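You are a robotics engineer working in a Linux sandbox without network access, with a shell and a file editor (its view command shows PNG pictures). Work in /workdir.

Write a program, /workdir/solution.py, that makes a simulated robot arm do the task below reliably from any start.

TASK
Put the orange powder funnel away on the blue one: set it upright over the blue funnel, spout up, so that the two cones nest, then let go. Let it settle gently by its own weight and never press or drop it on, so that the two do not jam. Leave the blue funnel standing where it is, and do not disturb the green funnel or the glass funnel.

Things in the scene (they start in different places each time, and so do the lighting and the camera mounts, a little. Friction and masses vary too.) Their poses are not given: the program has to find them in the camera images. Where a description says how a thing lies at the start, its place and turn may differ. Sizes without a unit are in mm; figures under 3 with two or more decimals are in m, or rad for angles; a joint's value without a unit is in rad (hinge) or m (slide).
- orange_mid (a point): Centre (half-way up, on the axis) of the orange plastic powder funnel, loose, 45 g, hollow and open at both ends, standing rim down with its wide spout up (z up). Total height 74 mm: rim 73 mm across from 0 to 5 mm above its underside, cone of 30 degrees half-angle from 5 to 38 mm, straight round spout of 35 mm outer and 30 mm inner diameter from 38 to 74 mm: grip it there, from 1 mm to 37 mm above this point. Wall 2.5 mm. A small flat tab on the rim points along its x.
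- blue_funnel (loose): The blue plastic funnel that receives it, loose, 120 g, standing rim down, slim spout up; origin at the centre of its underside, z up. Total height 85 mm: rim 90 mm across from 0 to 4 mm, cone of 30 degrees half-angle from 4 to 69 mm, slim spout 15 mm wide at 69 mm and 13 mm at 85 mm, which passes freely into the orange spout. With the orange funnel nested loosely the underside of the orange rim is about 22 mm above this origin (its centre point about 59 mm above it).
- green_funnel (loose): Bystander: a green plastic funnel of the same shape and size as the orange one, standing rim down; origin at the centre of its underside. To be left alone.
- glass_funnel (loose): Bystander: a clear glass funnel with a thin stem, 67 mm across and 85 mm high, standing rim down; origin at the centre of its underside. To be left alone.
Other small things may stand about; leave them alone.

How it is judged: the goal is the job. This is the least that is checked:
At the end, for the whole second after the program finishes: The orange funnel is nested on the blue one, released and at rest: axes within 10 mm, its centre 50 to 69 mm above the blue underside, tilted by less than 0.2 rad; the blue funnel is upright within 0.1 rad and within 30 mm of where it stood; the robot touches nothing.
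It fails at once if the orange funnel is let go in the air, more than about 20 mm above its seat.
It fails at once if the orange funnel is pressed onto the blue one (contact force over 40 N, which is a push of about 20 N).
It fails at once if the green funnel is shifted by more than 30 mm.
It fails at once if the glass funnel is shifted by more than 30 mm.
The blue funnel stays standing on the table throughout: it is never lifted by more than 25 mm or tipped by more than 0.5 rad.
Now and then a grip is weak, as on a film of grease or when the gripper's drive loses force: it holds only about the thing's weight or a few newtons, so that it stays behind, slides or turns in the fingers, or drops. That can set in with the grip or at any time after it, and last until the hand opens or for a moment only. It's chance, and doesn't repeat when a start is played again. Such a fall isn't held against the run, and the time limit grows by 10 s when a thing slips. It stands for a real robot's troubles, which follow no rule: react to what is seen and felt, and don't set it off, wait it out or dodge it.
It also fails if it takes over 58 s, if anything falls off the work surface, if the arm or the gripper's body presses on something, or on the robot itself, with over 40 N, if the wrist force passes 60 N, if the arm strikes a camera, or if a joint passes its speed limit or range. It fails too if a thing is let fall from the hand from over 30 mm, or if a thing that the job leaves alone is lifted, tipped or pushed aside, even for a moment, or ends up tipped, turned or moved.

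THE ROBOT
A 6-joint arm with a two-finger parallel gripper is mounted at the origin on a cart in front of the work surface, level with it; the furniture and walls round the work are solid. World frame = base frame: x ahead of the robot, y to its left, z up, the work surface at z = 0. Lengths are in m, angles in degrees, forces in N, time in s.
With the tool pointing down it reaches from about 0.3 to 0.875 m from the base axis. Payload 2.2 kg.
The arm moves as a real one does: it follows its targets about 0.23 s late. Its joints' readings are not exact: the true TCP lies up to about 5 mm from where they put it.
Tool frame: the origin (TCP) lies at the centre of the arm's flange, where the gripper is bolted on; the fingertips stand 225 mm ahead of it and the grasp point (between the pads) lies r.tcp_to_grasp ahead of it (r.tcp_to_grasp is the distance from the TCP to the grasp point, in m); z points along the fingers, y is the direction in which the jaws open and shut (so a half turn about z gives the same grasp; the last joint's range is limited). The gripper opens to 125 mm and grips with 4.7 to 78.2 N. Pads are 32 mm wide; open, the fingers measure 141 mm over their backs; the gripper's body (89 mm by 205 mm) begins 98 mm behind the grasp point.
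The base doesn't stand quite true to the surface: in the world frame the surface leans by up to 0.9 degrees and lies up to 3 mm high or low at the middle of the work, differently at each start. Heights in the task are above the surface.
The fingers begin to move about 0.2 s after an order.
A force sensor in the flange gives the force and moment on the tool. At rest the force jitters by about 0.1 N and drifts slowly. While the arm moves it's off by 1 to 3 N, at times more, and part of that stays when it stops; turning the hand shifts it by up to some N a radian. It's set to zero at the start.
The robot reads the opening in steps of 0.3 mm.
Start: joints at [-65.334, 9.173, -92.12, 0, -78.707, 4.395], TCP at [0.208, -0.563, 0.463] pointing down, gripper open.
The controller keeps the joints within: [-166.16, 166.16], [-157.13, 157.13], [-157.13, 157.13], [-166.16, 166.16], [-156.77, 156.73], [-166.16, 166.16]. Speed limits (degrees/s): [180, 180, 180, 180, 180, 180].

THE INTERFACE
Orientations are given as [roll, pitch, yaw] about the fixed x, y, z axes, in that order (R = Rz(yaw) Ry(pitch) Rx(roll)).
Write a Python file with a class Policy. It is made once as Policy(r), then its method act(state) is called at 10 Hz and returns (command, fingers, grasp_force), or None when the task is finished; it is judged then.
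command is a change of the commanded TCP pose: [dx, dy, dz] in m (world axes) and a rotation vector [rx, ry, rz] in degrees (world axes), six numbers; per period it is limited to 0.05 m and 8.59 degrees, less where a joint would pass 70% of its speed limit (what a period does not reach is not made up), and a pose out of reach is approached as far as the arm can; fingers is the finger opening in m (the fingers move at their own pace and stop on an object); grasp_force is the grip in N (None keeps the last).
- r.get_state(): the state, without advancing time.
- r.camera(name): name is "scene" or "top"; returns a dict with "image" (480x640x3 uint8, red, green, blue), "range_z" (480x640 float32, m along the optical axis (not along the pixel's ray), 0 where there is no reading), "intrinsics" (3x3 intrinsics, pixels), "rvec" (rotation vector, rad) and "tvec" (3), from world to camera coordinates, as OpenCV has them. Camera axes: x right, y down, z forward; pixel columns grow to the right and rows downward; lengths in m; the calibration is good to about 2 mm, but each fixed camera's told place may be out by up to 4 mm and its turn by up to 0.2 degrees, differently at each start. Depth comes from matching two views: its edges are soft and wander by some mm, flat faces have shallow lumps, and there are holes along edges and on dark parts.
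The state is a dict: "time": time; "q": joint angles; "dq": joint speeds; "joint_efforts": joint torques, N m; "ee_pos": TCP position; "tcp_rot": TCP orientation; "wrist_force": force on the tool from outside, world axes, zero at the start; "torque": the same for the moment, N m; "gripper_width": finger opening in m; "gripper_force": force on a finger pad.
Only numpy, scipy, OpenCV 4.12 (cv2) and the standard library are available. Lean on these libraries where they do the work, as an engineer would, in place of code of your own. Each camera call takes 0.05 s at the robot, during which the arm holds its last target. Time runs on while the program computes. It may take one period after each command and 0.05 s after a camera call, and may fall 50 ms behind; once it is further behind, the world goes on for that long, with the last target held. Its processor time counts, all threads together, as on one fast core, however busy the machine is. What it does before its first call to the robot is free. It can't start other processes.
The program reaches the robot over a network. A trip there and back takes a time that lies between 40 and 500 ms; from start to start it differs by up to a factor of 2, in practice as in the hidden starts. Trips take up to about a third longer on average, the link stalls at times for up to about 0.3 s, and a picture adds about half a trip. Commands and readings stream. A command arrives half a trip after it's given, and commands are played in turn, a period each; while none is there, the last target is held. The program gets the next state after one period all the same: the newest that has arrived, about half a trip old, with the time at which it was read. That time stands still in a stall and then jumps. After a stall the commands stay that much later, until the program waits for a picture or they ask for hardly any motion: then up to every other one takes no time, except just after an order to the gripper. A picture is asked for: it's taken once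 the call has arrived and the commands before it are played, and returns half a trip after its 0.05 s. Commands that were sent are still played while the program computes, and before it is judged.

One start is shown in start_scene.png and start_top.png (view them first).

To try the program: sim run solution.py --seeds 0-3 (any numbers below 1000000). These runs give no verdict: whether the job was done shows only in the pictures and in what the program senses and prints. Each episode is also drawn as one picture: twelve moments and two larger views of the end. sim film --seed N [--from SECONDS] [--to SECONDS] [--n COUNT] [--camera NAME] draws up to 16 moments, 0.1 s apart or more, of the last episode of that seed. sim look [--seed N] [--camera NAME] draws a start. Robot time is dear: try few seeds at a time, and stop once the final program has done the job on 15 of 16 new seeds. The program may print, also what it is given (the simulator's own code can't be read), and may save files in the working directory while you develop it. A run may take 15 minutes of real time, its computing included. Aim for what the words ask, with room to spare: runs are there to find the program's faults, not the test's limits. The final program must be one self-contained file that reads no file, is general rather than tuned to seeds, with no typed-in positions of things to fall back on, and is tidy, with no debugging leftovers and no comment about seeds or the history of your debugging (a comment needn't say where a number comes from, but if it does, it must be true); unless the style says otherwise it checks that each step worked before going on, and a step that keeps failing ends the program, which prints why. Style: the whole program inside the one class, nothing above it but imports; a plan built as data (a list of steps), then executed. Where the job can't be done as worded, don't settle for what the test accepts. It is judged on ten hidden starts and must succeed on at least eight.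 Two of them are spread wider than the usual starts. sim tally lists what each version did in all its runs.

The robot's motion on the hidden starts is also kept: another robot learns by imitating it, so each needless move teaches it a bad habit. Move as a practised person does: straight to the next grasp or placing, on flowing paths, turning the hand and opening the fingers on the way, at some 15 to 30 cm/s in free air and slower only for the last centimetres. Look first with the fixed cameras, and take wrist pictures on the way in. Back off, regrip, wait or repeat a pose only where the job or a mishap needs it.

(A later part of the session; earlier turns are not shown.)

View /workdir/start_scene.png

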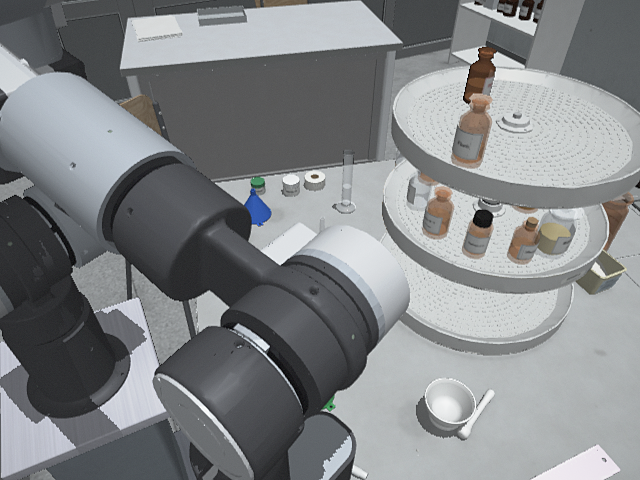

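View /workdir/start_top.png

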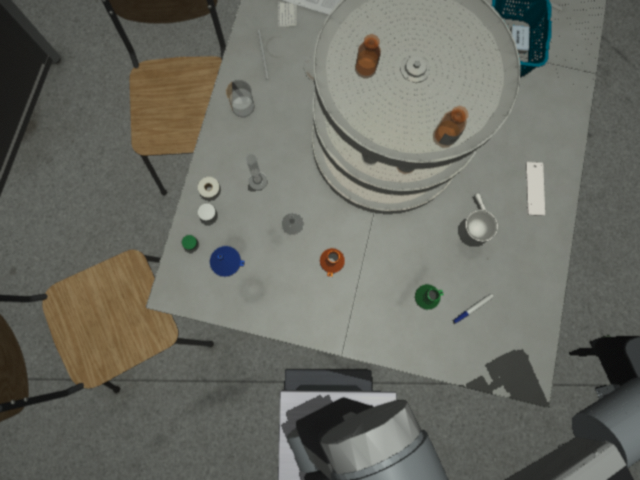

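```bash
cd /workdir; mkdir -p log; cat > kin.py <<'E'
import numpy as np, pickle
from scipy.spatial.transform import Rotation as Ro
class Policy:
    def __init__(s, r):
        s.r=r; s.log=[]; s.pics=[]; s.g=s.run()
    def act(s, st):
        s.st=st
        c=next(s.g,None)
        s.log.append((st,s.p.copy(),s.R.as_matrix(),s.w))
        if c is None: pickle.dump((s.log,s.pics),open('/workdir/log/kin.pkl','wb'))
        return c
    def go(s,p,e,n,hold=10):
        R1=Ro.from_euler('xyz',e,degrees=True);p0=s.p;R0=s.R;rv=(R1*R0.inv()).as_rotvec()
        for k in range(1,n+1):
            t=k/n;t=t*t*(3-2*t)
            pn=p0+(np.array(p)-p0)*t;Rn=Ro.from_rotvec(rv*t)*R0
            c=np.r_[pn-s.p,(Rn*s.R.inv()).as_rotvec(degrees=True)];s.p=pn;s.R=Rn
            yield c,s.w,15
        for k in range(hold): yield np.zeros(6),s.w,15
    def pic(s): s.pics.append((s.r.camera('scene'),s.r.camera('top'),s.r.get_state()))
    def run(s):
        s.p=s.st['ee_pos'].copy();s.R=Ro.from_euler('xyz',s.st['tcp_rot'],degrees=True);s.w=.07
        yield from s.go([.5,-.1,.38],[180,0,0],28); s.pic()
        yield from s.go([.5,-.1,.35],[180,0,0],15)
        s.w=.035
        yield from s.go([.45,.35,.38],[180,0,0],25); s.pic()
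        s.w=0
        yield from s.go([.35,.3,.38],[180,-40,20],20); s.pic()
        s.w=.07
        yield from s.go([.4,.1,.38],[180,-35,80],25); s.pic()
E
sim run kin.py --seeds 0; cat > v3.py <<'E'
import numpy as np,cv2,pickle
from scipy.spatial.transform import Rotation as Ro
np.set_printoptions(precision=1,suppress=True,linewidth=200)
log,pics=pickle.load(open('log/kin.pkl','rb'))
for st,p,R,w in log:
    print('%.2f'%st['time'],p*1000,(st['ee_pos']-p)*1000,(Ro.from_euler('xyz',st['tcp_rot'],degrees=True)*Ro.from_matrix(R).inv()).as_rotvec(degrees=True),st['wrist_force'],st['q'],w,round(st['gripper_width'],4),round(st['gripper_force'],1))
cv2.imwrite('m1.png',np.vstack([np.hstack([p[k]['image'][...,::-1] for p in pics[i:i+2]]) for k in (0,1) for i in (0,2)]))
E
python3 v3.py
```

View /workdir/m1.png

```text
seed 0: ran (20.07 s)
  peaks (forces smoothed over 0.04 s; joint_speed as a share of its limit): {'wrist_N': 0.91, 'joint_speed': 0.61}
seed 0 drawn, picture: /workdir/pics/film_5_0.png
1 run
0.00 [ 209.7 -561.5  459.1] [-1.1 -1.7  0.3] [ 0.   0.  -0.3] [0. 0. 0.] [-65.3   9.5 -92.1   0.1 -78.7   4.4] 0.07 0.1249 0.0
0.01 [ 212.9 -556.5  458.2] [-4.2 -6.8  1.2] [ 0.  0. -1.] [-0.3 -0.1  0.1] [-65.3   9.5 -92.1   0.1 -78.7   4.4] 0.07 0.1249 0.0
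0.12 [ 217.9 -548.4  456.9] [ -9.4 -14.8   2.6] [ 0.   0.  -2.2] [ 0.1 -0.2  0. ] [-65.3   9.5 -92.1   0.1 -78.7   4.4] 0.07 0.1249 0.0
0.21 [ 224.8 -537.6  455. ] [-16.2 -25.7   4.4] [ 0.   0.  -3.9] [-0.3 -0.2  0.1] [-65.3   9.5 -92.1   0.1 -78.7   4.4] 0.07 0.1249 0.0
0.27 [ 233.2 -524.2  452.7] [-24.6 -39.    6.8] [ 0.   0.  -5.9] [-0.2 -0.9 -0.5] [-65.3   9.5 -92.1   0.1 -78.7   4.4] 0.07 0.1249 0.0
0.42 [ 243.  -508.5  450. ] [-32.8 -51.6  11.8] [-0.3 -0.  -7.7] [-1.1 -1.  -0.1] [-65.    9.  -92.5   0.1 -78.6   4.2] 0.07 0.1017 0.0
0.53 [ 254.1 -490.9  447. ] [-40.3 -63.   14.4] [-0.3 -0.1 -9.5] [-0.9 -0.2 -1. ] [-64.5   8.4 -93.2   0.1 -78.5   3.9] 0.07 0.0759 0.0
0.61 [ 266.4 -471.4  443.7] [-48.9 -76.5  17. ] [ -0.3  -0.  -11.5] [-1.  -0.8  0.4] [-63.9   7.8 -94.    0.  -78.3   3.6] 0.07 0.071 0.0
0.72 [ 279.6 -450.4  440.1] [-55.3 -86.7  19. ] [ -0.3  -0.1 -13.1] [-1.3 -0.2 -1. ] [-62.8   6.8 -95.2   0.  -78.    3. ] 0.07 0.07 0.0
0.82 [ 293.6 -428.2  436.2] [-60.4 -95.1  20.7] [ -0.3  -0.1 -14.3] [-1.8 -0.6 -0. ] [-61.4   5.5 -96.8   0.  -77.6   2.4] 0.07 0.07 0.0
0.90 [ 308.2 -404.9  432.3] [ -67.8 -107.1   22.9] [ -0.3  -0.1 -16.2] [-1.5 -0.4 -0.4] [-60.2   4.6 -98.    0.  -77.3   1.9] 0.07 0.07 0.0
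1.00 [ 323.3 -380.9  428.1] [ -72.2 -114.4   24.2] [ -0.3  -0.1 -17.3] [-1.9 -0.1 -1. ] [-58.4   3.2 -99.8   0.  -76.9   1.2] 0.07 0.07 0.0
1.10 [ 338.7 -356.4  423.9] [ -75.8 -120.3   25.4] [ -0.3  -0.1 -18.1] [-1.8 -0.1 -0.7] [ -56.3    1.8 -101.6    0.   -76.5    0.5] 0.07 0.07 0.0
1.20 [ 354.3 -331.6  419.7] [ -78.5 -124.9   26.4] [ -0.3  -0.2 -18.8] [-1.   0.7 -1. ] [ -53.9    0.3 -103.4    0.   -76.1   -0.2] 0.07 0.07 0.0
1.32 [ 369.9 -306.8  415.5] [ -76.9 -122.5   26.2] [ -0.3  -0.2 -18.5] [-3.3 -0.5 -0.1] [ -50.6   -1.5 -105.7    0.   -75.6   -1. ] 0.07 0.07 0.0
1.40 [ 385.3 -282.3  411.2] [ -81.6 -129.9   27.5] [ -0.3  -0.2 -19.6] [-2.7  1.5 -0.7] [ -48.5   -2.5 -107.     0.   -75.3   -1.4] 0.07 0.07 0.0
1.52 [ 400.4 -258.3  407.1] [ -79.3 -126.5   27. ] [ -0.3  -0.3 -19.1] [-3.   0.5 -0. ] [ -44.9   -3.9 -108.9    0.   -74.8   -2. ] 0.07 0.07 0.0
1.62 [ 415.  -235.1  403.1] [ -77.4 -123.5   26.6] [ -0.3  -0.3 -18.6] [-3.3  0.9  0.6] [ -41.4   -5.1 -110.4    0.   -74.4   -2.4] 0.07 0.07 0.0
1.73 [ 429.  -212.8  399.3] [ -76.  -121.2   26.2] [ -0.2  -0.4 -18.3] [-3.6  0.6 -0.9] [ -38.    -5.8 -111.6    0.   -73.9   -2.7] 0.07 0.07 0.0
1.81 [ 442.2 -191.8  395.7] [ -76.4 -121.8   26.3] [ -0.2  -0.4 -18.3] [-4.1 -0.1 -0.9] [ -35.1   -6.3 -112.4    0.   -73.6   -3. ] 0.07 0.07 0.0
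1.92 [ 454.5 -172.4  392.4] [ -72.1 -114.8   25.1] [ -0.2  -0.4 -17.3] [-3.2 -0.5  0. ] [ -31.4   -6.7 -113.2    0.   -73.1   -3.2] 0.07 0.07 0.0
2.02 [ 465.6 -154.7  389.4] [ -68.2 -108.6   24. ] [ -0.2  -0.4 -16.3] [-4.7 -0.6 -0.2] [ -28.    -6.7 -113.7    0.   -72.6   -3.4] 0.07 0.07 0.0
2.12 [ 475.4 -139.   386.7] [ -63.7 -101.    23.4] [ -0.2  -0.5 -15.2] [-5.8 -1.2  0.6] [ -24.7   -6.6 -114.     0.   -72.1   -3.6] 0.07 0.07 0.0
2.18 [ 483.9 -125.7  384.4] [-62.7 -99.4  23.3] [ -0.2  -0.6 -15. ] [-5.7 -0.8 -0.1] [ -22.6   -6.4 -114.1    0.   -71.8   -3.8] 0.07 0.07 0.0
2.30 [ 490.7 -114.8  382.5] [-54.4 -85.1  20.3] [ -0.1  -0.5 -12.8] [-5.2 -0.2  0.4] [ -19.1   -5.8 -114.     0.   -71.2   -4.1] 0.07 0.07 0.0
2.42 [ 495.8 -106.8  381.2] [-45.1 -68.3  16.2] [ -0.1  -0.4 -10.3] [-5.7 -1.4 -1. ] [ -15.8   -4.9 -113.8    0.   -70.7   -4.4] 0.07 0.07 0.0
2.51 [ 498.9 -101.7  380.3] [-38.8 -58.4  14.6] [-0.1 -0.4 -8.8] [-6.3 -2.5 -0.7] [ -13.8   -4.3 -113.5    0.   -70.4   -4.7] 0.07 0.07 0.0
2.62 [ 500. -100.  380.] [-28.5 -41.5  11.7] [-0.1 -0.4 -6.3] [-5.7 -2.4 -0.9] [ -11.3   -3.4 -113.    -0.   -70.    -5. ] 0.07 0.07 0.0
2.71 [ 500. -100.  380.] [-21.4 -30.    9.7] [-0.1 -0.4 -4.6] [-5.7 -1.4 -1.2] [  -9.9   -2.8 -112.6   -0.   -69.7   -5.3] 0.07 0.07 0.0
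2.82 [ 500. -100.  380.] [-13.4 -18.    7.5] [-0.1 -0.4 -2.8] [-5.5 -1.9  0. ] [  -8.4   -2.  -112.1   -0.   -69.4   -5.6] 0.07 0.07 0.0
2.90 [ 500. -100.  380.] [ -8.6 -11.    6.2] [-0.1 -0.4 -1.7] [-5.1 -2.4 -0.2] [  -7.5   -1.4 -111.7   -0.1  -69.3   -5.8] 0.07 0.07 0.0
3.02 [ 500. -100.  380.] [-4.  -4.3  4.8] [-0.1 -0.4 -0.7] [-5.6 -2.6 -0.5] [  -6.7   -0.9 -111.4   -0.1  -69.1   -5.9] 0.07 0.07 0.0
3.12 [ 500. -100.  380.] [-2.3 -1.9  4.3] [-0.1 -0.4 -0.3] [-5.7 -2.5 -1.2] [  -6.4   -0.7 -111.2   -0.1  -69.1   -6. ] 0.07 0.07 0.0
3.22 [ 500. -100.  380.] [-1.5 -0.9  4.2] [-0.1 -0.4 -0.2] [-5.9 -3.   0. ] [  -6.2   -0.6 -111.2   -0.1  -69.1   -6. ] 0.07 0.07 0.0
3.33 [ 500. -100.  380.] [-1.1 -0.4  4.1] [-0.1 -0.4 -0.1] [-6.2 -2.8 -0.1] [  -6.2   -0.6 -111.1   -0.1  -69.    -6.1] 0.07 0.07 0.0
3.40 [ 500. -100.  380.] [-1.  -0.2  4.1] [-0.1 -0.4 -0. ] [-6.6 -2.8  0. ] [  -6.1   -0.6 -111.1   -0.1  -69.    -6.1] 0.07 0.07 0.0
3.52 [ 500. -100.  380.] [-0.9  0.   4.1] [-0.1 -0.4 -0. ] [-7.1 -2.4 -0.2] [  -6.1   -0.6 -111.1   -0.1  -69.    -6.1] 0.07 0.07 0.0
3.62 [ 500. -100.  380.] [-0.8  0.2  4. ] [-0.1 -0.4  0. ] [-6.9 -2.5 -0.3] [  -6.1   -0.6 -111.1   -0.1  -69.    -6.1] 0.07 0.07 0.0
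3.72 [ 500.  -100.   379.6] [-0.8  0.3  4.4] [-0.1 -0.4  0. ] [-6.9 -2.2 -0.6] [  -6.1   -0.6 -111.1   -0.1  -69.    -6.1] 0.07 0.07 0.0
4.44 [ 500.  -100.   378.5] [-0.7  0.4  5.5] [-0.1 -0.4  0. ] [-6.7 -2.5 -0.4] [  -6.1   -0.5 -111.1   -0.1  -69.    -6.1] 0.07 0.07 0.0
4.55 [ 500.  -100.   376.9] [-0.7  0.4  7.1] [-0.1 -0.4  0. ] [-6.8 -2.3 -0.1] [  -6.1   -0.5 -111.1   -0.1  -69.    -6.1] 0.07 0.07 0.0
4.64 [ 500.  -100.   374.7] [-0.7  0.4  9.3] [-0.1 -0.4  0. ] [-6.7 -2.7 -0.3] [  -6.1   -0.5 -111.1   -0.1  -69.    -6.1] 0.07 0.07 0.0
4.75 [ 500.  -100.   372.2] [-0.6  0.4 11.7] [-0.1 -0.4  0. ] [-6.8 -3.  -0.2] [  -6.1   -0.5 -111.1   -0.1  -69.    -6.1] 0.07 0.07 0.0
4.84 [ 500.  -100.   369.4] [-0.4  0.3 14.3] [-0.1 -0.5  0. ] [-6.7 -2.3 -0.2] [  -6.1   -0.5 -111.1   -0.1  -68.9   -6.1] 0.07 0.07 0.0
4.92 [ 500.  -100.   366.5] [-0.1  0.3 16.8] [-0.1 -0.5  0. ] [-6.6 -2.3 -0.8] [  -6.1   -0.5 -111.1   -0.1  -68.8   -6.1] 0.07 0.07 0.0
5.04 [ 500.  -100.   363.5] [ 0.2  0.3 18.5] [-0.1 -0.6  0. ] [-6.2 -3.1  0.2] [  -6.1   -0.4 -111.2   -0.1  -68.6   -6.1] 0.07 0.07 0.0
5.14 [ 500.  -100.   360.6] [-0.2  0.3 18.9] [-0.1 -0.5  0. ] [-6.8 -3.1 -1.2] [  -6.1   -0.3 -111.3   -0.1  -68.4   -6.1] 0.07 0.07 0.0
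5.25 [ 500.  -100.   357.8] [-0.5  0.3 18.7] [-0.1 -0.4  0. ] [-6.6 -3.7 -0.1] [  -6.1   -0.1 -111.5   -0.1  -68.1   -6.1] 0.07 0.07 0.0
5.33 [ 500.  -100.   355.3] [-0.5  0.4 18.9] [-0.1 -0.4  0. ] [-6.4 -2.1 -0.8] [  -6.1    0.  -111.7   -0.1  -67.9   -6.1] 0.07 0.07 0.0
5.44 [ 500.  -100.   353.1] [-0.6  0.4 17.9] [-0.1 -0.4  0. ] [-6.5 -3.2  0.4] [  -6.1    0.2 -111.9   -0.1  -67.5   -6.1] 0.07 0.07 0.0
5.55 [ 500.  -100.   351.5] [-0.6  0.4 16.4] [-0.1 -0.4  0. ] [-5.9 -2.2  0.5] [  -6.1    0.4 -112.    -0.1  -67.2   -6.1] 0.07 0.07 0.0
5.64 [ 500.  -100.   350.4] [-0.7  0.4 14.8] [-0.1 -0.4  0. ] [-6.6 -2.3 -0.5] [  -6.1    0.5 -112.2   -0.1  -66.9   -6.1] 0.07 0.07 0.0
5.75 [ 500. -100.  350.] [-0.7  0.4 12.2] [-0.1 -0.4  0. ] [-5.7 -2.5  0.1] [  -6.1    0.7 -112.3   -0.1  -66.6   -6.1] 0.07 0.07 0.0
5.84 [ 500. -100.  350.] [-0.7  0.4  9.9] [-0.1 -0.4  0. ] [-5.4 -2.3 -0.4] [  -6.1    0.8 -112.5   -0.1  -66.3   -6.1] 0.07 0.07 0.0
5.91 [ 500. -100.  350.] [-0.7  0.4  8.5] [-0.1 -0.4  0. ] [-6.  -2.6 -0.1] [  -6.1    0.9 -112.5   -0.1  -66.1   -6.1] 0.07 0.07 0.0
6.03 [ 500. -100.  350.] [-0.7  0.4  6.3] [-0.1 -0.4  0. ] [-6.  -1.9 -0.4] [  -6.1    1.  -112.7   -0.1  -65.9   -6.1] 0.07 0.07 0.0
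6.14 [ 500. -100.  350.] [-0.7  0.4  5. ] [-0.1 -0.4  0. ] [-6.1 -2.  -0.6] [  -6.1    1.1 -112.7   -0.1  -65.7   -6.1] 0.07 0.07 0.0
6.25 [ 500. -100.  350.] [-0.7  0.4  4.5] [-0.1 -0.4  0. ] [-6.  -2.3 -0.6] [  -6.1    1.2 -112.8   -0.1  -65.7   -6.1] 0.07 0.07 0.0
6.35 [ 500. -100.  350.] [-0.7  0.4  4.3] [-0.1 -0.4  0. ] [-5.7 -1.9 -0.3] [  -6.1    1.2 -112.8   -0.1  -65.6   -6.1] 0.07 0.07 0.0
6.43 [ 500. -100.  350.] [-0.7  0.4  4.2] [-0.1 -0.4  0. ] [-5.8 -2.3 -0.4] [  -6.1    1.2 -112.8   -0.1  -65.6   -6.1] 0.07 0.07 0.0
6.55 [ 500. -100.  350.] [-0.7  0.4  4.1] [-0.1 -0.4  0. ] [-5.8 -2.3 -0.4] [  -6.1    1.2 -112.8   -0.1  -65.6   -6.1] 0.07 0.07 0.0
6.62 [ 500. -100.  350.] [-0.7  0.4  4.1] [-0.1 -0.4  0. ] [-6.2 -2.1 -0.2] [  -6.1    1.2 -112.8   -0.1  -65.6   -6.1] 0.07 0.07 0.0
6.75 [ 500. -100.  350.] [-0.7  0.4  4. ] [-0.1 -0.4  0. ] [-5.6 -1.8  0. ] [  -6.1    1.2 -112.8   -0.1  -65.6   -6.1] 0.07 0.07 0.0
6.85 [499.8 -97.9 350.1] [-0.5 -1.7  3.9] [-0.1 -0.4  0. ] [-5.7 -2.1 -0.3] [  -6.1    1.2 -112.8   -0.1  -65.6   -6.1] 0.035 0.07 0.0
6.92 [499.1 -91.8 350.5] [ 0.2 -7.8  3.5] [-0.1 -0.4  0. ] [-6.  -1.6 -0.7] [  -6.1    1.2 -112.8   -0.1  -65.6   -6.1] 0.035 0.07 0.0
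7.04 [498.  -82.1 351.2] [  1.3 -17.5   2.8] [-0.1 -0.4  0. ] [-6.1 -1.7 -0.5] [  -6.1    1.2 -112.8   -0.1  -65.6   -6.1] 0.035 0.07 0.0
7.14 [496.6 -69.1 352.1] [  2.7 -30.5   1.9] [-0.1 -0.4  0. ] [-6.  -2.  -0.4] [  -6.1    1.2 -112.8   -0.1  -65.6   -6.1] 0.035 0.07 0.0
7.22 [494.8 -53.2 353.1] [  4.5 -45.9   0.8] [-0.1 -0.4  0. ] [-5.8 -2.1 -0.4] [  -6.     1.2 -112.8   -0.1  -65.6   -6. ] 0.035 0.07 0.0
7.35 [492.7 -34.7 354.4] [  6.1 -61.2  -1.1] [-0.1 -0.3 -0. ] [-5.8 -3.1 -0.1] [  -5.7    1.1 -113.    -0.1  -65.6   -5.6] 0.035 0.051 0.0
7.42 [490.4 -13.9 355.7] [  8.1 -77.6  -2. ] [-0.1 -0.4 -0. ] [-6.5 -2.9 -1.3] [  -5.2    0.9 -113.1   -0.1  -65.6   -5.1] 0.035 0.0383 0.0
7.54 [487.9   8.7 357.2] [  9.8 -89.9  -2.3] [-0.1 -0.5 -0. ] [-5.8 -2.  -0.8] [  -4.     0.4 -113.5   -0.1  -65.6   -3.9] 0.035 0.0353 0.0
7.63 [485.2  33.  358.9] [  11.2 -102.8   -3. ] [-0.1 -0.5 -0. ] [-6.6 -2.7 -0.6] [  -2.7   -0.1 -113.8   -0.1  -65.8   -2.7] 0.035 0.035 0.0
7.74 [482.4  58.4 360.6] [  12.2 -111.8   -3.5] [-0.1 -0.5 -0. ] [-6.2 -2.4  0. ] [  -0.8   -0.7 -114.3   -0.1  -65.9   -0.8] 0.035 0.035 0.0
7.85 [479.5  84.7 362.3] [  13.1 -118.6   -3.9] [-0.1 -0.5  0. ] [-5.2 -3.  -0.2] [   1.4   -1.3 -114.8   -0.1  -66.1    1.4] 0.035 0.035 0.0
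7.92 [476.5 111.5 364.1] [  14.5 -130.4   -4.6] [-0.  -0.5  0. ] [-6.4 -2.7 -0.4] [   3.2   -1.7 -115.    -0.1  -66.2    3.2] 0.035 0.035 0.0
8.05 [473.5 138.5 365.9] [  14.6 -129.9   -4.5] [-0.  -0.5  0. ] [-6.1 -2.1 -1.1] [   6.4   -2.3 -115.4   -0.1  -66.4    6.5] 0.035 0.035 0.0
8.15 [470.5 165.3 367.7] [  15.  -133.    -4.7] [-0.  -0.5  0. ] [-6.8 -3.6 -0.5] [   9.3   -2.6 -115.5   -0.1  -66.6    9.3] 0.035 0.035 0.0
8.23 [467.6 191.6 369.4] [  15.6 -138.6   -5.1] [-0.  -0.5  0. ] [-5.9 -3.4  0.8] [  11.7   -2.8 -115.5   -0.1  -66.8   11.7] 0.035 0.035 0.0
8.34 [464.8 217.  371.1] [  14.3 -136.4   -6.3] [-0.  -0.3  0. ] [-6.9 -3.2 -0.2] [  15.    -2.8 -115.5   -0.1  -67.    15. ] 0.035 0.035 0.0
8.45 [462.1 241.3 372.8] [  13.9 -132.    -5.3] [-0.  -0.4  0.1] [-6.4 -2.1  0.6] [  18.4   -2.6 -115.    -0.2  -67.2   18.4] 0.035 0.035 0.0
8.54 [459.6 263.9 374.3] [  13.6 -130.3   -5.1] [-0.  -0.4  0.1] [-6.3 -2.1 -0.3] [  21.2   -2.2 -114.4   -0.2  -67.4   21.2] 0.035 0.035 0.0
8.62 [457.3 284.7 375.6] [  13.4 -129.    -5.1] [-0.  -0.4  0.1] [-6.5 -3.9 -1.2] [  23.7   -1.7 -113.8   -0.2  -67.6   23.7] 0.035 0.035 0.0
8.75 [455.2 303.2 376.9] [  11.8 -114.9   -4.2] [-0.  -0.4  0.1] [-5.1 -2.  -0.6] [  27.3   -0.7 -112.5   -0.2  -67.8   27.2] 0.035 0.035 0.0
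8.82 [453.4 319.1 377.9] [  11.3 -111.8   -4. ] [-0.  -0.3  0.1] [-6.  -2.3 -1.8] [  29.3    0.  -111.7   -0.2  -68.    29.3] 0.035 0.035 0.0
8.94 [452.  332.1 378.8] [  9.5 -96.5  -3.1] [-0.  -0.3  0.1] [-7.6 -3.1 -0.5] [  32.2    1.2 -110.3   -0.2  -68.2   32.2] 0.035 0.035 0.0
9.05 [450.9 341.8 379.5] [  7.7 -81.6  -2.2] [-0.  -0.3  0.1] [-7.3 -3.1 -0.5] [  34.6    2.4 -108.9   -0.2  -68.5   34.6] 0.035 0.035 0.0
9.12 [450.2 347.9 379.9] [  6.6 -73.6  -1.8] [-0.1 -0.3  0.1] [-6.7 -2.9  0.5] [  36.     3.2 -108.    -0.2  -68.6   36. ] 0.035 0.035 0.0
9.23 [450. 350. 380.] [  4.2 -53.4  -0.5] [-0.1 -0.3  0.1] [-6.5 -2.  -1.1] [  38.1    4.5 -106.5   -0.2  -68.8   38. ] 0.035 0.035 0.0
9.34 [450. 350. 380.] [  2.5 -35.7   0.8] [-0.1 -0.3  0.1] [-4.8 -1.8 -0.6] [  39.6    5.6 -105.2   -0.3  -69.1   39.6] 0.035 0.035 0.0
9.43 [450. 350. 380.] [  1.6 -23.4   1.9] [-0.1 -0.4  0.1] [-6.6 -1.8  0.2] [  40.7    6.4 -104.2   -0.3  -69.2   40.7] 0.035 0.035 0.0
9.54 [450. 350. 380.] [  0.6 -12.4   2.7] [-0.1 -0.4  0.1] [-6.3 -2.4 -0.9] [  41.6    7.1 -103.3   -0.3  -69.4   41.7] 0.035 0.035 0.0
9.65 [450. 350. 380.] [-0.1 -5.5  3.3] [-0.1 -0.4  0. ] [-6.3 -3.4  0.1] [  42.2    7.6 -102.7   -0.4  -69.5   42.3] 0.035 0.035 0.0
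9.74 [450. 350. 380.] [-0.4 -2.6  3.6] [-0.1 -0.4  0. ] [-6.4 -2.5 -0.4] [  42.4    7.8 -102.4   -0.4  -69.6   42.5] 0.035 0.035 0.0
9.83 [450. 350. 380.] [-0.5 -1.3  3.8] [-0.1 -0.4 -0. ] [-5.8 -2.9  0.2] [  42.5    7.9 -102.3   -0.4  -69.6   42.7] 0.035 0.035 0.0
9.95 [450. 350. 380.] [-0.5 -0.5  3.9] [-0.1 -0.4 -0. ] [-6.  -3.1  0.7] [  42.6    7.9 -102.3   -0.4  -69.6   42.7] 0.035 0.035 0.0
10.04 [450. 350. 380.] [-0.6 -0.2  4. ] [-0.1 -0.4 -0. ] [-6.8 -3.1  0.3] [  42.6    7.9 -102.2   -0.4  -69.6   42.8] 0.035 0.035 0.0
10.15 [450. 350. 380.] [-0.6  0.   4. ] [-0.1 -0.4 -0. ] [-5.9 -2.6  0.2] [  42.6    8.  -102.2   -0.4  -69.6   42.8] 0.035 0.035 0.0
10.24 [450. 350. 380.] [-0.6  0.2  4. ] [-0.1 -0.4  0. ] [-5.9 -2.9  0.4] [  42.7    8.  -102.2   -0.4  -69.6   42.8] 0.035 0.035 0.0
10.35 [449.3 349.6 380. ] [0.1 0.6 4. ] [-0.2 -0.1 -0.1] [-6.  -3.2  0.1] [  42.7    8.  -102.2   -0.4  -69.6   42.8] 0 0.035 0.0
11.06 [447.2 348.6 380. ] [2.1 1.8 4. ] [-0.3  0.7 -0.5] [-5.8 -3.2  0.1] [  42.7    8.  -102.2   -0.4  -69.6   42.8] 0 0.035 0.0
11.15 [443.9 347.  380. ] [5.4 3.4 4. ] [-0.5  2.  -1.1] [-6.  -2.7 -0.2] [  42.7    8.  -102.2   -0.4  -69.6   42.8] 0 0.035 0.0
11.26 [439.6 344.8 380. ] [9.7 5.6 4. ] [-0.8  3.7 -2. ] [-6.2 -3.1  0.3] [  42.7    8.  -102.2   -0.4  -69.6   42.8] 0 0.035 0.0
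11.34 [434.4 342.2 380. ] [14.9  8.3  4.1] [-1.2  5.7 -2.9] [-6.7 -2.2 -0.7] [  42.7    7.9 -102.2   -0.5  -69.6   42.8] 0 0.034 0.0
11.45 [428.4 339.2 380. ] [19.9 10.8  4.4] [-1.5  7.5 -3.8] [-6.  -2.4 -0.8] [  42.8    7.6 -102.6   -0.8  -69.    42.8] 0 0.0118 0.0
11.55 [421.8 335.9 380. ] [24.  12.8  4.1] [-1.8  9.2 -4.7] [-6.  -1.8 -0.6] [  43.     6.9 -103.5   -1.3  -68.1   42.8] 0 0.0013 0.0
11.66 [414.8 332.4 380. ] [27.4 14.4  4.2] [-2.  10.6 -5.4] [-6.1 -2.7 -0.1] [  43.4    5.9 -104.7   -2.1  -66.8   42.8] 0 0.0003 0.0
11.75 [407.5 328.7 380. ] [30.7 16.1  4.3] [-2.3 12.  -6. ] [-6.2 -3.4 -0.7] [  43.8    4.7 -106.1   -3.1  -65.2   42.8] 0 0.0003 0.0
11.85 [400. 325. 380.] [33.1 17.3  4.4] [-2.5 13.  -6.5] [-6.8 -3.3 -0.9] [  44.3    3.2 -107.8   -4.3  -63.4   42.9] 0 0.0003 0.0
11.93 [392.5 321.3 380. ] [36.2 18.8  4.6] [-2.7 14.2 -7.2] [-5.1 -2.7 -0.9] [  44.7    1.9 -109.4   -5.5  -61.7   43.1] 0 0.0003 0.0
12.03 [385.2 317.6 380. ] [37.5 19.4  4.7] [-2.8 14.8 -7.4] [-6.2 -3.  -2.1] [  45.3    0.2 -111.4   -7.1  -59.4   43.4] 0 0.0003 0.0
12.15 [378.2 314.1 380. ] [36.7 18.9  4.9] [-2.7 14.5 -7.3] [-5.1 -3.  -1.9] [  46.1   -2.1 -114.2   -9.4  -56.5   44. ] 0 0.0003 0.0
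12.26 [371.6 310.8 380. ] [35.6 18.2  5.1] [-2.6 14.  -7.2] [-6.9 -1.8 -2. ] [  46.9   -4.4 -116.9  -11.8  -53.6   44.7] 0 0.0003 0.0
12.36 [365.6 307.8 380. ] [34.2 17.4  5.2] [-2.5 13.5 -6.9] [-5.9 -2.8 -2.3] [  47.6   -6.5 -119.4  -14.2  -51.    45.6] 0 0.0003 0.0
12.45 [360.4 305.2 380. ] [32.7 16.6  5.3] [-2.4 12.9 -6.7] [-7.  -3.1 -1.8] [  48.3   -8.5 -121.8  -16.6  -48.6   46.7] 0 0.0003 0.0
12.56 [356.1 303.  380. ] [29.2 14.7  5.5] [-2.1 11.5 -6. ] [-6.5 -2.3 -2.7] [  49.1  -10.9 -124.5  -19.7  -45.9   48.1] 0 0.0003 0.0
12.66 [352.8 301.4 380. ] [25.5 12.8  5.5] [-1.9 10.  -5.3] [-5.2 -3.7 -2.2] [  49.8  -12.9 -127.   -22.6  -43.6   49.5] 0 0.0003 0.0
12.74 [350.7 300.4 380. ] [22.1 11.   5.6] [-1.6  8.7 -4.7] [-5.7 -3.2 -2.2] [  50.3  -14.5 -128.9  -25.1  -41.8   50.8] 0 0.0003 0.0
12.86 [350. 300. 380.] [15.8  7.9  5.6] [-1.1  6.2 -3.5] [-6.1 -4.2 -3.1] [  50.9  -16.6 -131.4  -28.5  -39.6   52.7] 0 0.0003 0.0
12.93 [350. 300. 380.] [12.3  6.1  5.6] [-0.9  4.8 -2.8] [-5.3 -4.2 -3.4] [  51.2  -17.7 -132.6  -30.3  -38.5   53.7] 0 0.0003 0.0
13.04 [350. 300. 380.] [6.8 3.4 5.6] [-0.5  2.7 -1.7] [-5.1 -3.9 -2.9] [  51.6  -19.3 -134.5  -33.1  -36.9   55.4] 0 0.0003 0.0
13.15 [350. 300. 380.] [3.  1.6 5.6] [-0.2  1.2 -1. ] [-4.8 -3.9 -3.6] [  51.9  -20.4 -135.8  -35.2  -35.8   56.6] 0 0.0003 0.0
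13.24 [350. 300. 380.] [1.  0.9 5.4] [-0.   0.4 -0.5] [-6.1 -4.2 -3.7] [  52.   -20.9 -136.5  -36.4  -35.1   57.4] 0 0.0003 0.0
13.34 [350. 300. 380.] [0.  0.5 4.9] [ 0.  -0.1 -0.3] [-6.6 -3.9 -3.2] [  52.1  -21.2 -136.9  -37.2  -34.7   57.8] 0 0.0003 0.0
13.44 [350. 300. 380.] [-0.3  0.4  4.5] [ 0.  -0.3 -0.2] [-6.9 -3.2 -3.5] [  52.1  -21.3 -137.1  -37.6  -34.5   58. ] 0 0.0003 0.0
13.53 [350. 300. 380.] [-0.5  0.4  4.2] [ 0.  -0.3 -0.1] [-6.4 -3.1 -3.5] [  52.1  -21.3 -137.1  -37.7  -34.4   58.1] 0 0.0003 0.0
13.66 [350. 300. 380.] [-0.5  0.4  4. ] [ 0.  -0.4 -0.1] [-6.  -4.  -3.3] [  52.1  -21.3 -137.2  -37.8  -34.4   58.2] 0 0.0003 0.0
13.75 [350. 300. 380.] [-0.6  0.4  4. ] [ 0.  -0.4 -0.1] [-6.4 -3.8 -3.3] [  52.1  -21.3 -137.2  -37.8  -34.4   58.2] 0 0.0003 0.0
13.84 [350. 300. 380.] [-0.6  0.4  4. ] [ 0.  -0.4 -0.1] [-6.1 -3.8 -3.5] [  52.1  -21.3 -137.2  -37.8  -34.4   58.2] 0 0.0003 0.0
13.93 [350.2 299.1 380. ] [-0.9  1.3  4. ] [ 0.1 -0.4 -0.3] [-6.1 -3.3 -3. ] [  52.1  -21.3 -137.2  -37.8  -34.4   58.2] 0.07 0.0003 0.0
14.68 [350.9 296.4 380. ] [-1.6  4.   4. ] [ 0.1 -0.5 -1.1] [-6.2 -3.6 -3.4] [  52.1  -21.3 -137.2  -37.8  -34.4   58.2] 0.07 0.0003 0.0
14.78 [352.  292.1 380. ] [-2.7  8.3  4. ] [ 0.2 -0.5 -2.4] [-6.1 -3.6 -3.4] [  52.1  -21.3 -137.2  -37.8  -34.4   58.2] 0.07 0.0003 0.0
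14.88 [353.4 286.3 380. ] [-4.2 14.1  4. ] [ 0.3 -0.6 -4.2] [-6.1 -3.8 -3.4] [  52.1  -21.3 -137.2  -37.8  -34.4   58.2] 0.07 0.0003 0.0
14.96 [355.2 279.2 380. ] [-6.1 21.2  4.1] [ 0.4 -0.8 -6. ] [-5.9 -3.1 -3.2] [  52.1  -21.4 -137.3  -37.8  -34.3   57.9] 0.07 0.001 0.0
15.05 [357.3 271.  380. ] [-8.1 28.7  4.1] [ 0.6 -0.9 -8.1] [-5.9 -4.  -2.5] [  52.   -21.6 -137.3  -37.2  -34.1   57. ] 0.07 0.0177 0.0
15.18 [359.6 261.7 380. ] [-9.6 34.3  3.9] [ 0.7 -1.  -9.8] [-5.8 -3.6 -2.8] [  51.4  -22.  -137.5  -35.8  -33.5   54.4] 0.07 0.0507 0.0
15.26 [362.1 251.7 380. ] [-11.2  40.7   3.9] [  0.8  -1.1 -11.8] [-5.8 -3.8 -3.4] [  50.8  -22.5 -137.7  -34.3  -33.    51.7] 0.07 0.0664 0.0
15.37 [364.8 240.9 380. ] [-12.4  45.3   3.8] [  0.9  -1.1 -13.2] [-5.7 -3.9 -3.9] [  49.7  -23.2 -137.9  -31.4  -32.2   46.9] 0.07 0.0697 0.0
15.47 [367.6 229.6 380. ] [-13.5  49.6   3.7] [  0.9  -1.1 -14.5] [-6.1 -3.6 -3.5] [  48.5  -24.  -138.1  -27.8  -31.5   41.1] 0.07 0.07 0.0
15.55 [370.5 217.9 380. ] [-14.7  54.4   3.6] [  1.   -1.1 -16.1] [-5.8 -4.9 -3.9] [  47.2  -24.7 -138.1  -24.1  -31.1   35.2] 0.07 0.07 0.0
15.67 [373.5 206.  380. ] [-15.3  55.3   2.8] [  0.9  -1.1 -16.5] [-4.9 -4.  -3.3] [  45.1  -25.7 -138.1  -17.7  -30.7   25.4] 0.07 0.07 0.0
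15.77 [376.5 194.  380. ] [-16.2  56.7   1.2] [  0.8  -1.  -17.2] [-6.  -4.7 -3.9] [  42.9  -26.4 -138.   -11.3  -30.7   15.8] 0.07 0.07 0.0
15.87 [379.5 182.1 380. ] [-16.2  57.9   1.6] [  0.8  -1.  -17.6] [-5.2 -3.5 -3.2] [  40.4  -27.1 -137.5   -4.4  -31.3    5.4] 0.07 0.07 0.0
15.96 [382.4 170.4 380. ] [-16.5  59.1   1.4] [  0.8  -1.  -18.2] [-5.4 -4.8 -3.1] [  37.8  -27.4 -137.     2.   -32.5   -4.6] 0.07 0.07 0.0
16.07 [385.2 159.1 380. ] [-15.9  56.8   1.2] [  0.6  -1.  -17.6] [-5.  -5.5 -2.8] [  34.1  -27.6 -136.1    9.9  -34.7  -17.2] 0.07 0.07 0.0
16.18 [387.9 148.3 380. ] [-15.7  55.7   1.5] [  0.6  -1.  -17.4] [-5.6 -6.  -3.1] [  30.8  -27.6 -135.3   16.1  -37.2  -27.4] 0.07 0.07 0.0
16.27 [390.4 138.3 380. ] [-15.2  54.1   1.9] [  0.6  -1.  -16.8] [-4.9 -6.2 -3.4] [  27.4  -27.3 -134.4   21.3  -40.1  -36.9] 0.07 0.07 0.0
16.35 [392.7 129.  380. ] [-15.3  54.7   2. ] [  0.7  -1.  -17. ] [-6.2 -7.2 -3. ] [  25.   -26.9 -133.8   24.6  -42.4  -43.4] 0.07 0.07 0.0
16.40 [394.8 120.8 380. ] [-15.9  57.4   2. ] [  0.8  -1.1 -17.8] [-6.5 -7.1 -3.2] [  23.4  -26.5 -133.3   26.5  -43.9  -47.4] 0.07 0.07 0.0
16.57 [396.6 113.7 380. ] [-13.   46.5   2.3] [  0.6  -1.  -14.3] [-5.6 -6.3 -3.1] [  18.6  -25.2 -131.9   31.4  -49.2  -59. ] 0.07 0.07 0.0
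16.67 [398.  107.9 380. ] [-11.7  41.9   2.4] [  0.6  -1.  -12.9] [-5.2 -6.8 -2.8] [  16.   -24.2 -131.    33.4  -52.2  -64.9] 0.07 0.07 0.0
16.73 [399.1 103.6 380. ] [-11.1  39.8   2.5] [  0.6  -1.  -12.2] [-5.1 -6.4 -2. ] [  14.5  -23.5 -130.4   34.4  -54.1  -68.3] 0.07 0.07 0.0
16.87 [399.8 100.9 380. ] [-8.7 30.4  2.6] [ 0.5 -0.8 -9.3] [-4.4 -8.1 -2.6] [  11.8  -22.2 -129.3   35.8  -57.5  -74.4] 0.07 0.07 0.0
16.96 [400. 100. 380.] [-7.  23.8  2.7] [ 0.4 -0.7 -7.3] [-5.9 -8.5 -3.1] [  10.2  -21.3 -128.6   36.3  -59.7  -77.8] 0.07 0.07 0.0
17.06 [400. 100. 380.] [-5.1 16.6  2.7] [ 0.3 -0.6 -5.2] [-4.3 -7.8 -2.7] [   8.8  -20.4 -127.8   36.7  -61.7  -81. ] 0.07 0.07 0.0
17.18 [400. 100. 380.] [-3.4  9.6  2.7] [ 0.2 -0.5 -3.1] [-5.  -7.9 -2.9] [   7.5  -19.6 -127.2   37.   -63.5  -83.9] 0.07 0.07 0.0
17.27 [400. 100. 380.] [-2.3  5.6  2.7] [ 0.1 -0.4 -1.9] [-4.3 -8.8 -3.5] [   6.7  -19.  -126.8   37.1  -64.6  -85.6] 0.07 0.07 0.0
17.38 [400. 100. 380.] [-1.6  2.7  3.1] [ 0.2 -0.3 -0.9] [-4.7 -8.9 -3.3] [   6.1  -18.6 -126.4   37.2  -65.6  -86.9] 0.07 0.07 0.0
17.48 [400. 100. 380.] [-1.1  1.5  3.5] [ 0.3 -0.3 -0.4] [-5.1 -8.7 -3.6] [   5.9  -18.4 -126.2   37.3  -66.   -87.5] 0.07 0.07 0.0
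17.57 [400. 100. 380.] [-0.9  0.9  3.8] [ 0.3 -0.2 -0.2] [-5.5 -8.8 -4.2] [   5.8  -18.3 -126.1   37.4  -66.2  -87.8] 0.07 0.07 0.0
17.68 [400. 100. 380.] [-0.9  0.7  3.9] [ 0.3 -0.2 -0.1] [-5.5 -8.7 -4.3] [   5.7  -18.3 -126.    37.4  -66.3  -87.9] 0.07 0.07 0.0
17.77 [400. 100. 380.] [-0.8  0.6  4. ] [ 0.4 -0.2 -0.1] [-5.3 -8.  -3.9] [   5.7  -18.2 -126.    37.4  -66.4  -88. ] 0.07 0.07 0.0
17.88 [400. 100. 380.] [-0.8  0.5  4. ] [ 0.4 -0.2 -0. ] [-5.5 -8.  -4.1] [   5.7  -18.2 -126.    37.4  -66.4  -88. ] 0.07 0.07 0.0
17.98 [400. 100. 380.] [-0.7  0.5  4. ] [ 0.4 -0.2 -0. ] [-5.5 -7.8 -3.6] [   5.6  -18.2 -126.    37.4  -66.4  -88. ] 0.07 0.07 0.0
18.07 [400. 100. 380.] [-0.7  0.4  4. ] [ 0.4 -0.2 -0. ] [-5.  -7.9 -3.6] [   5.6  -18.2 -126.    37.4  -66.4  -88. ] 0.07 0.07 0.0
```

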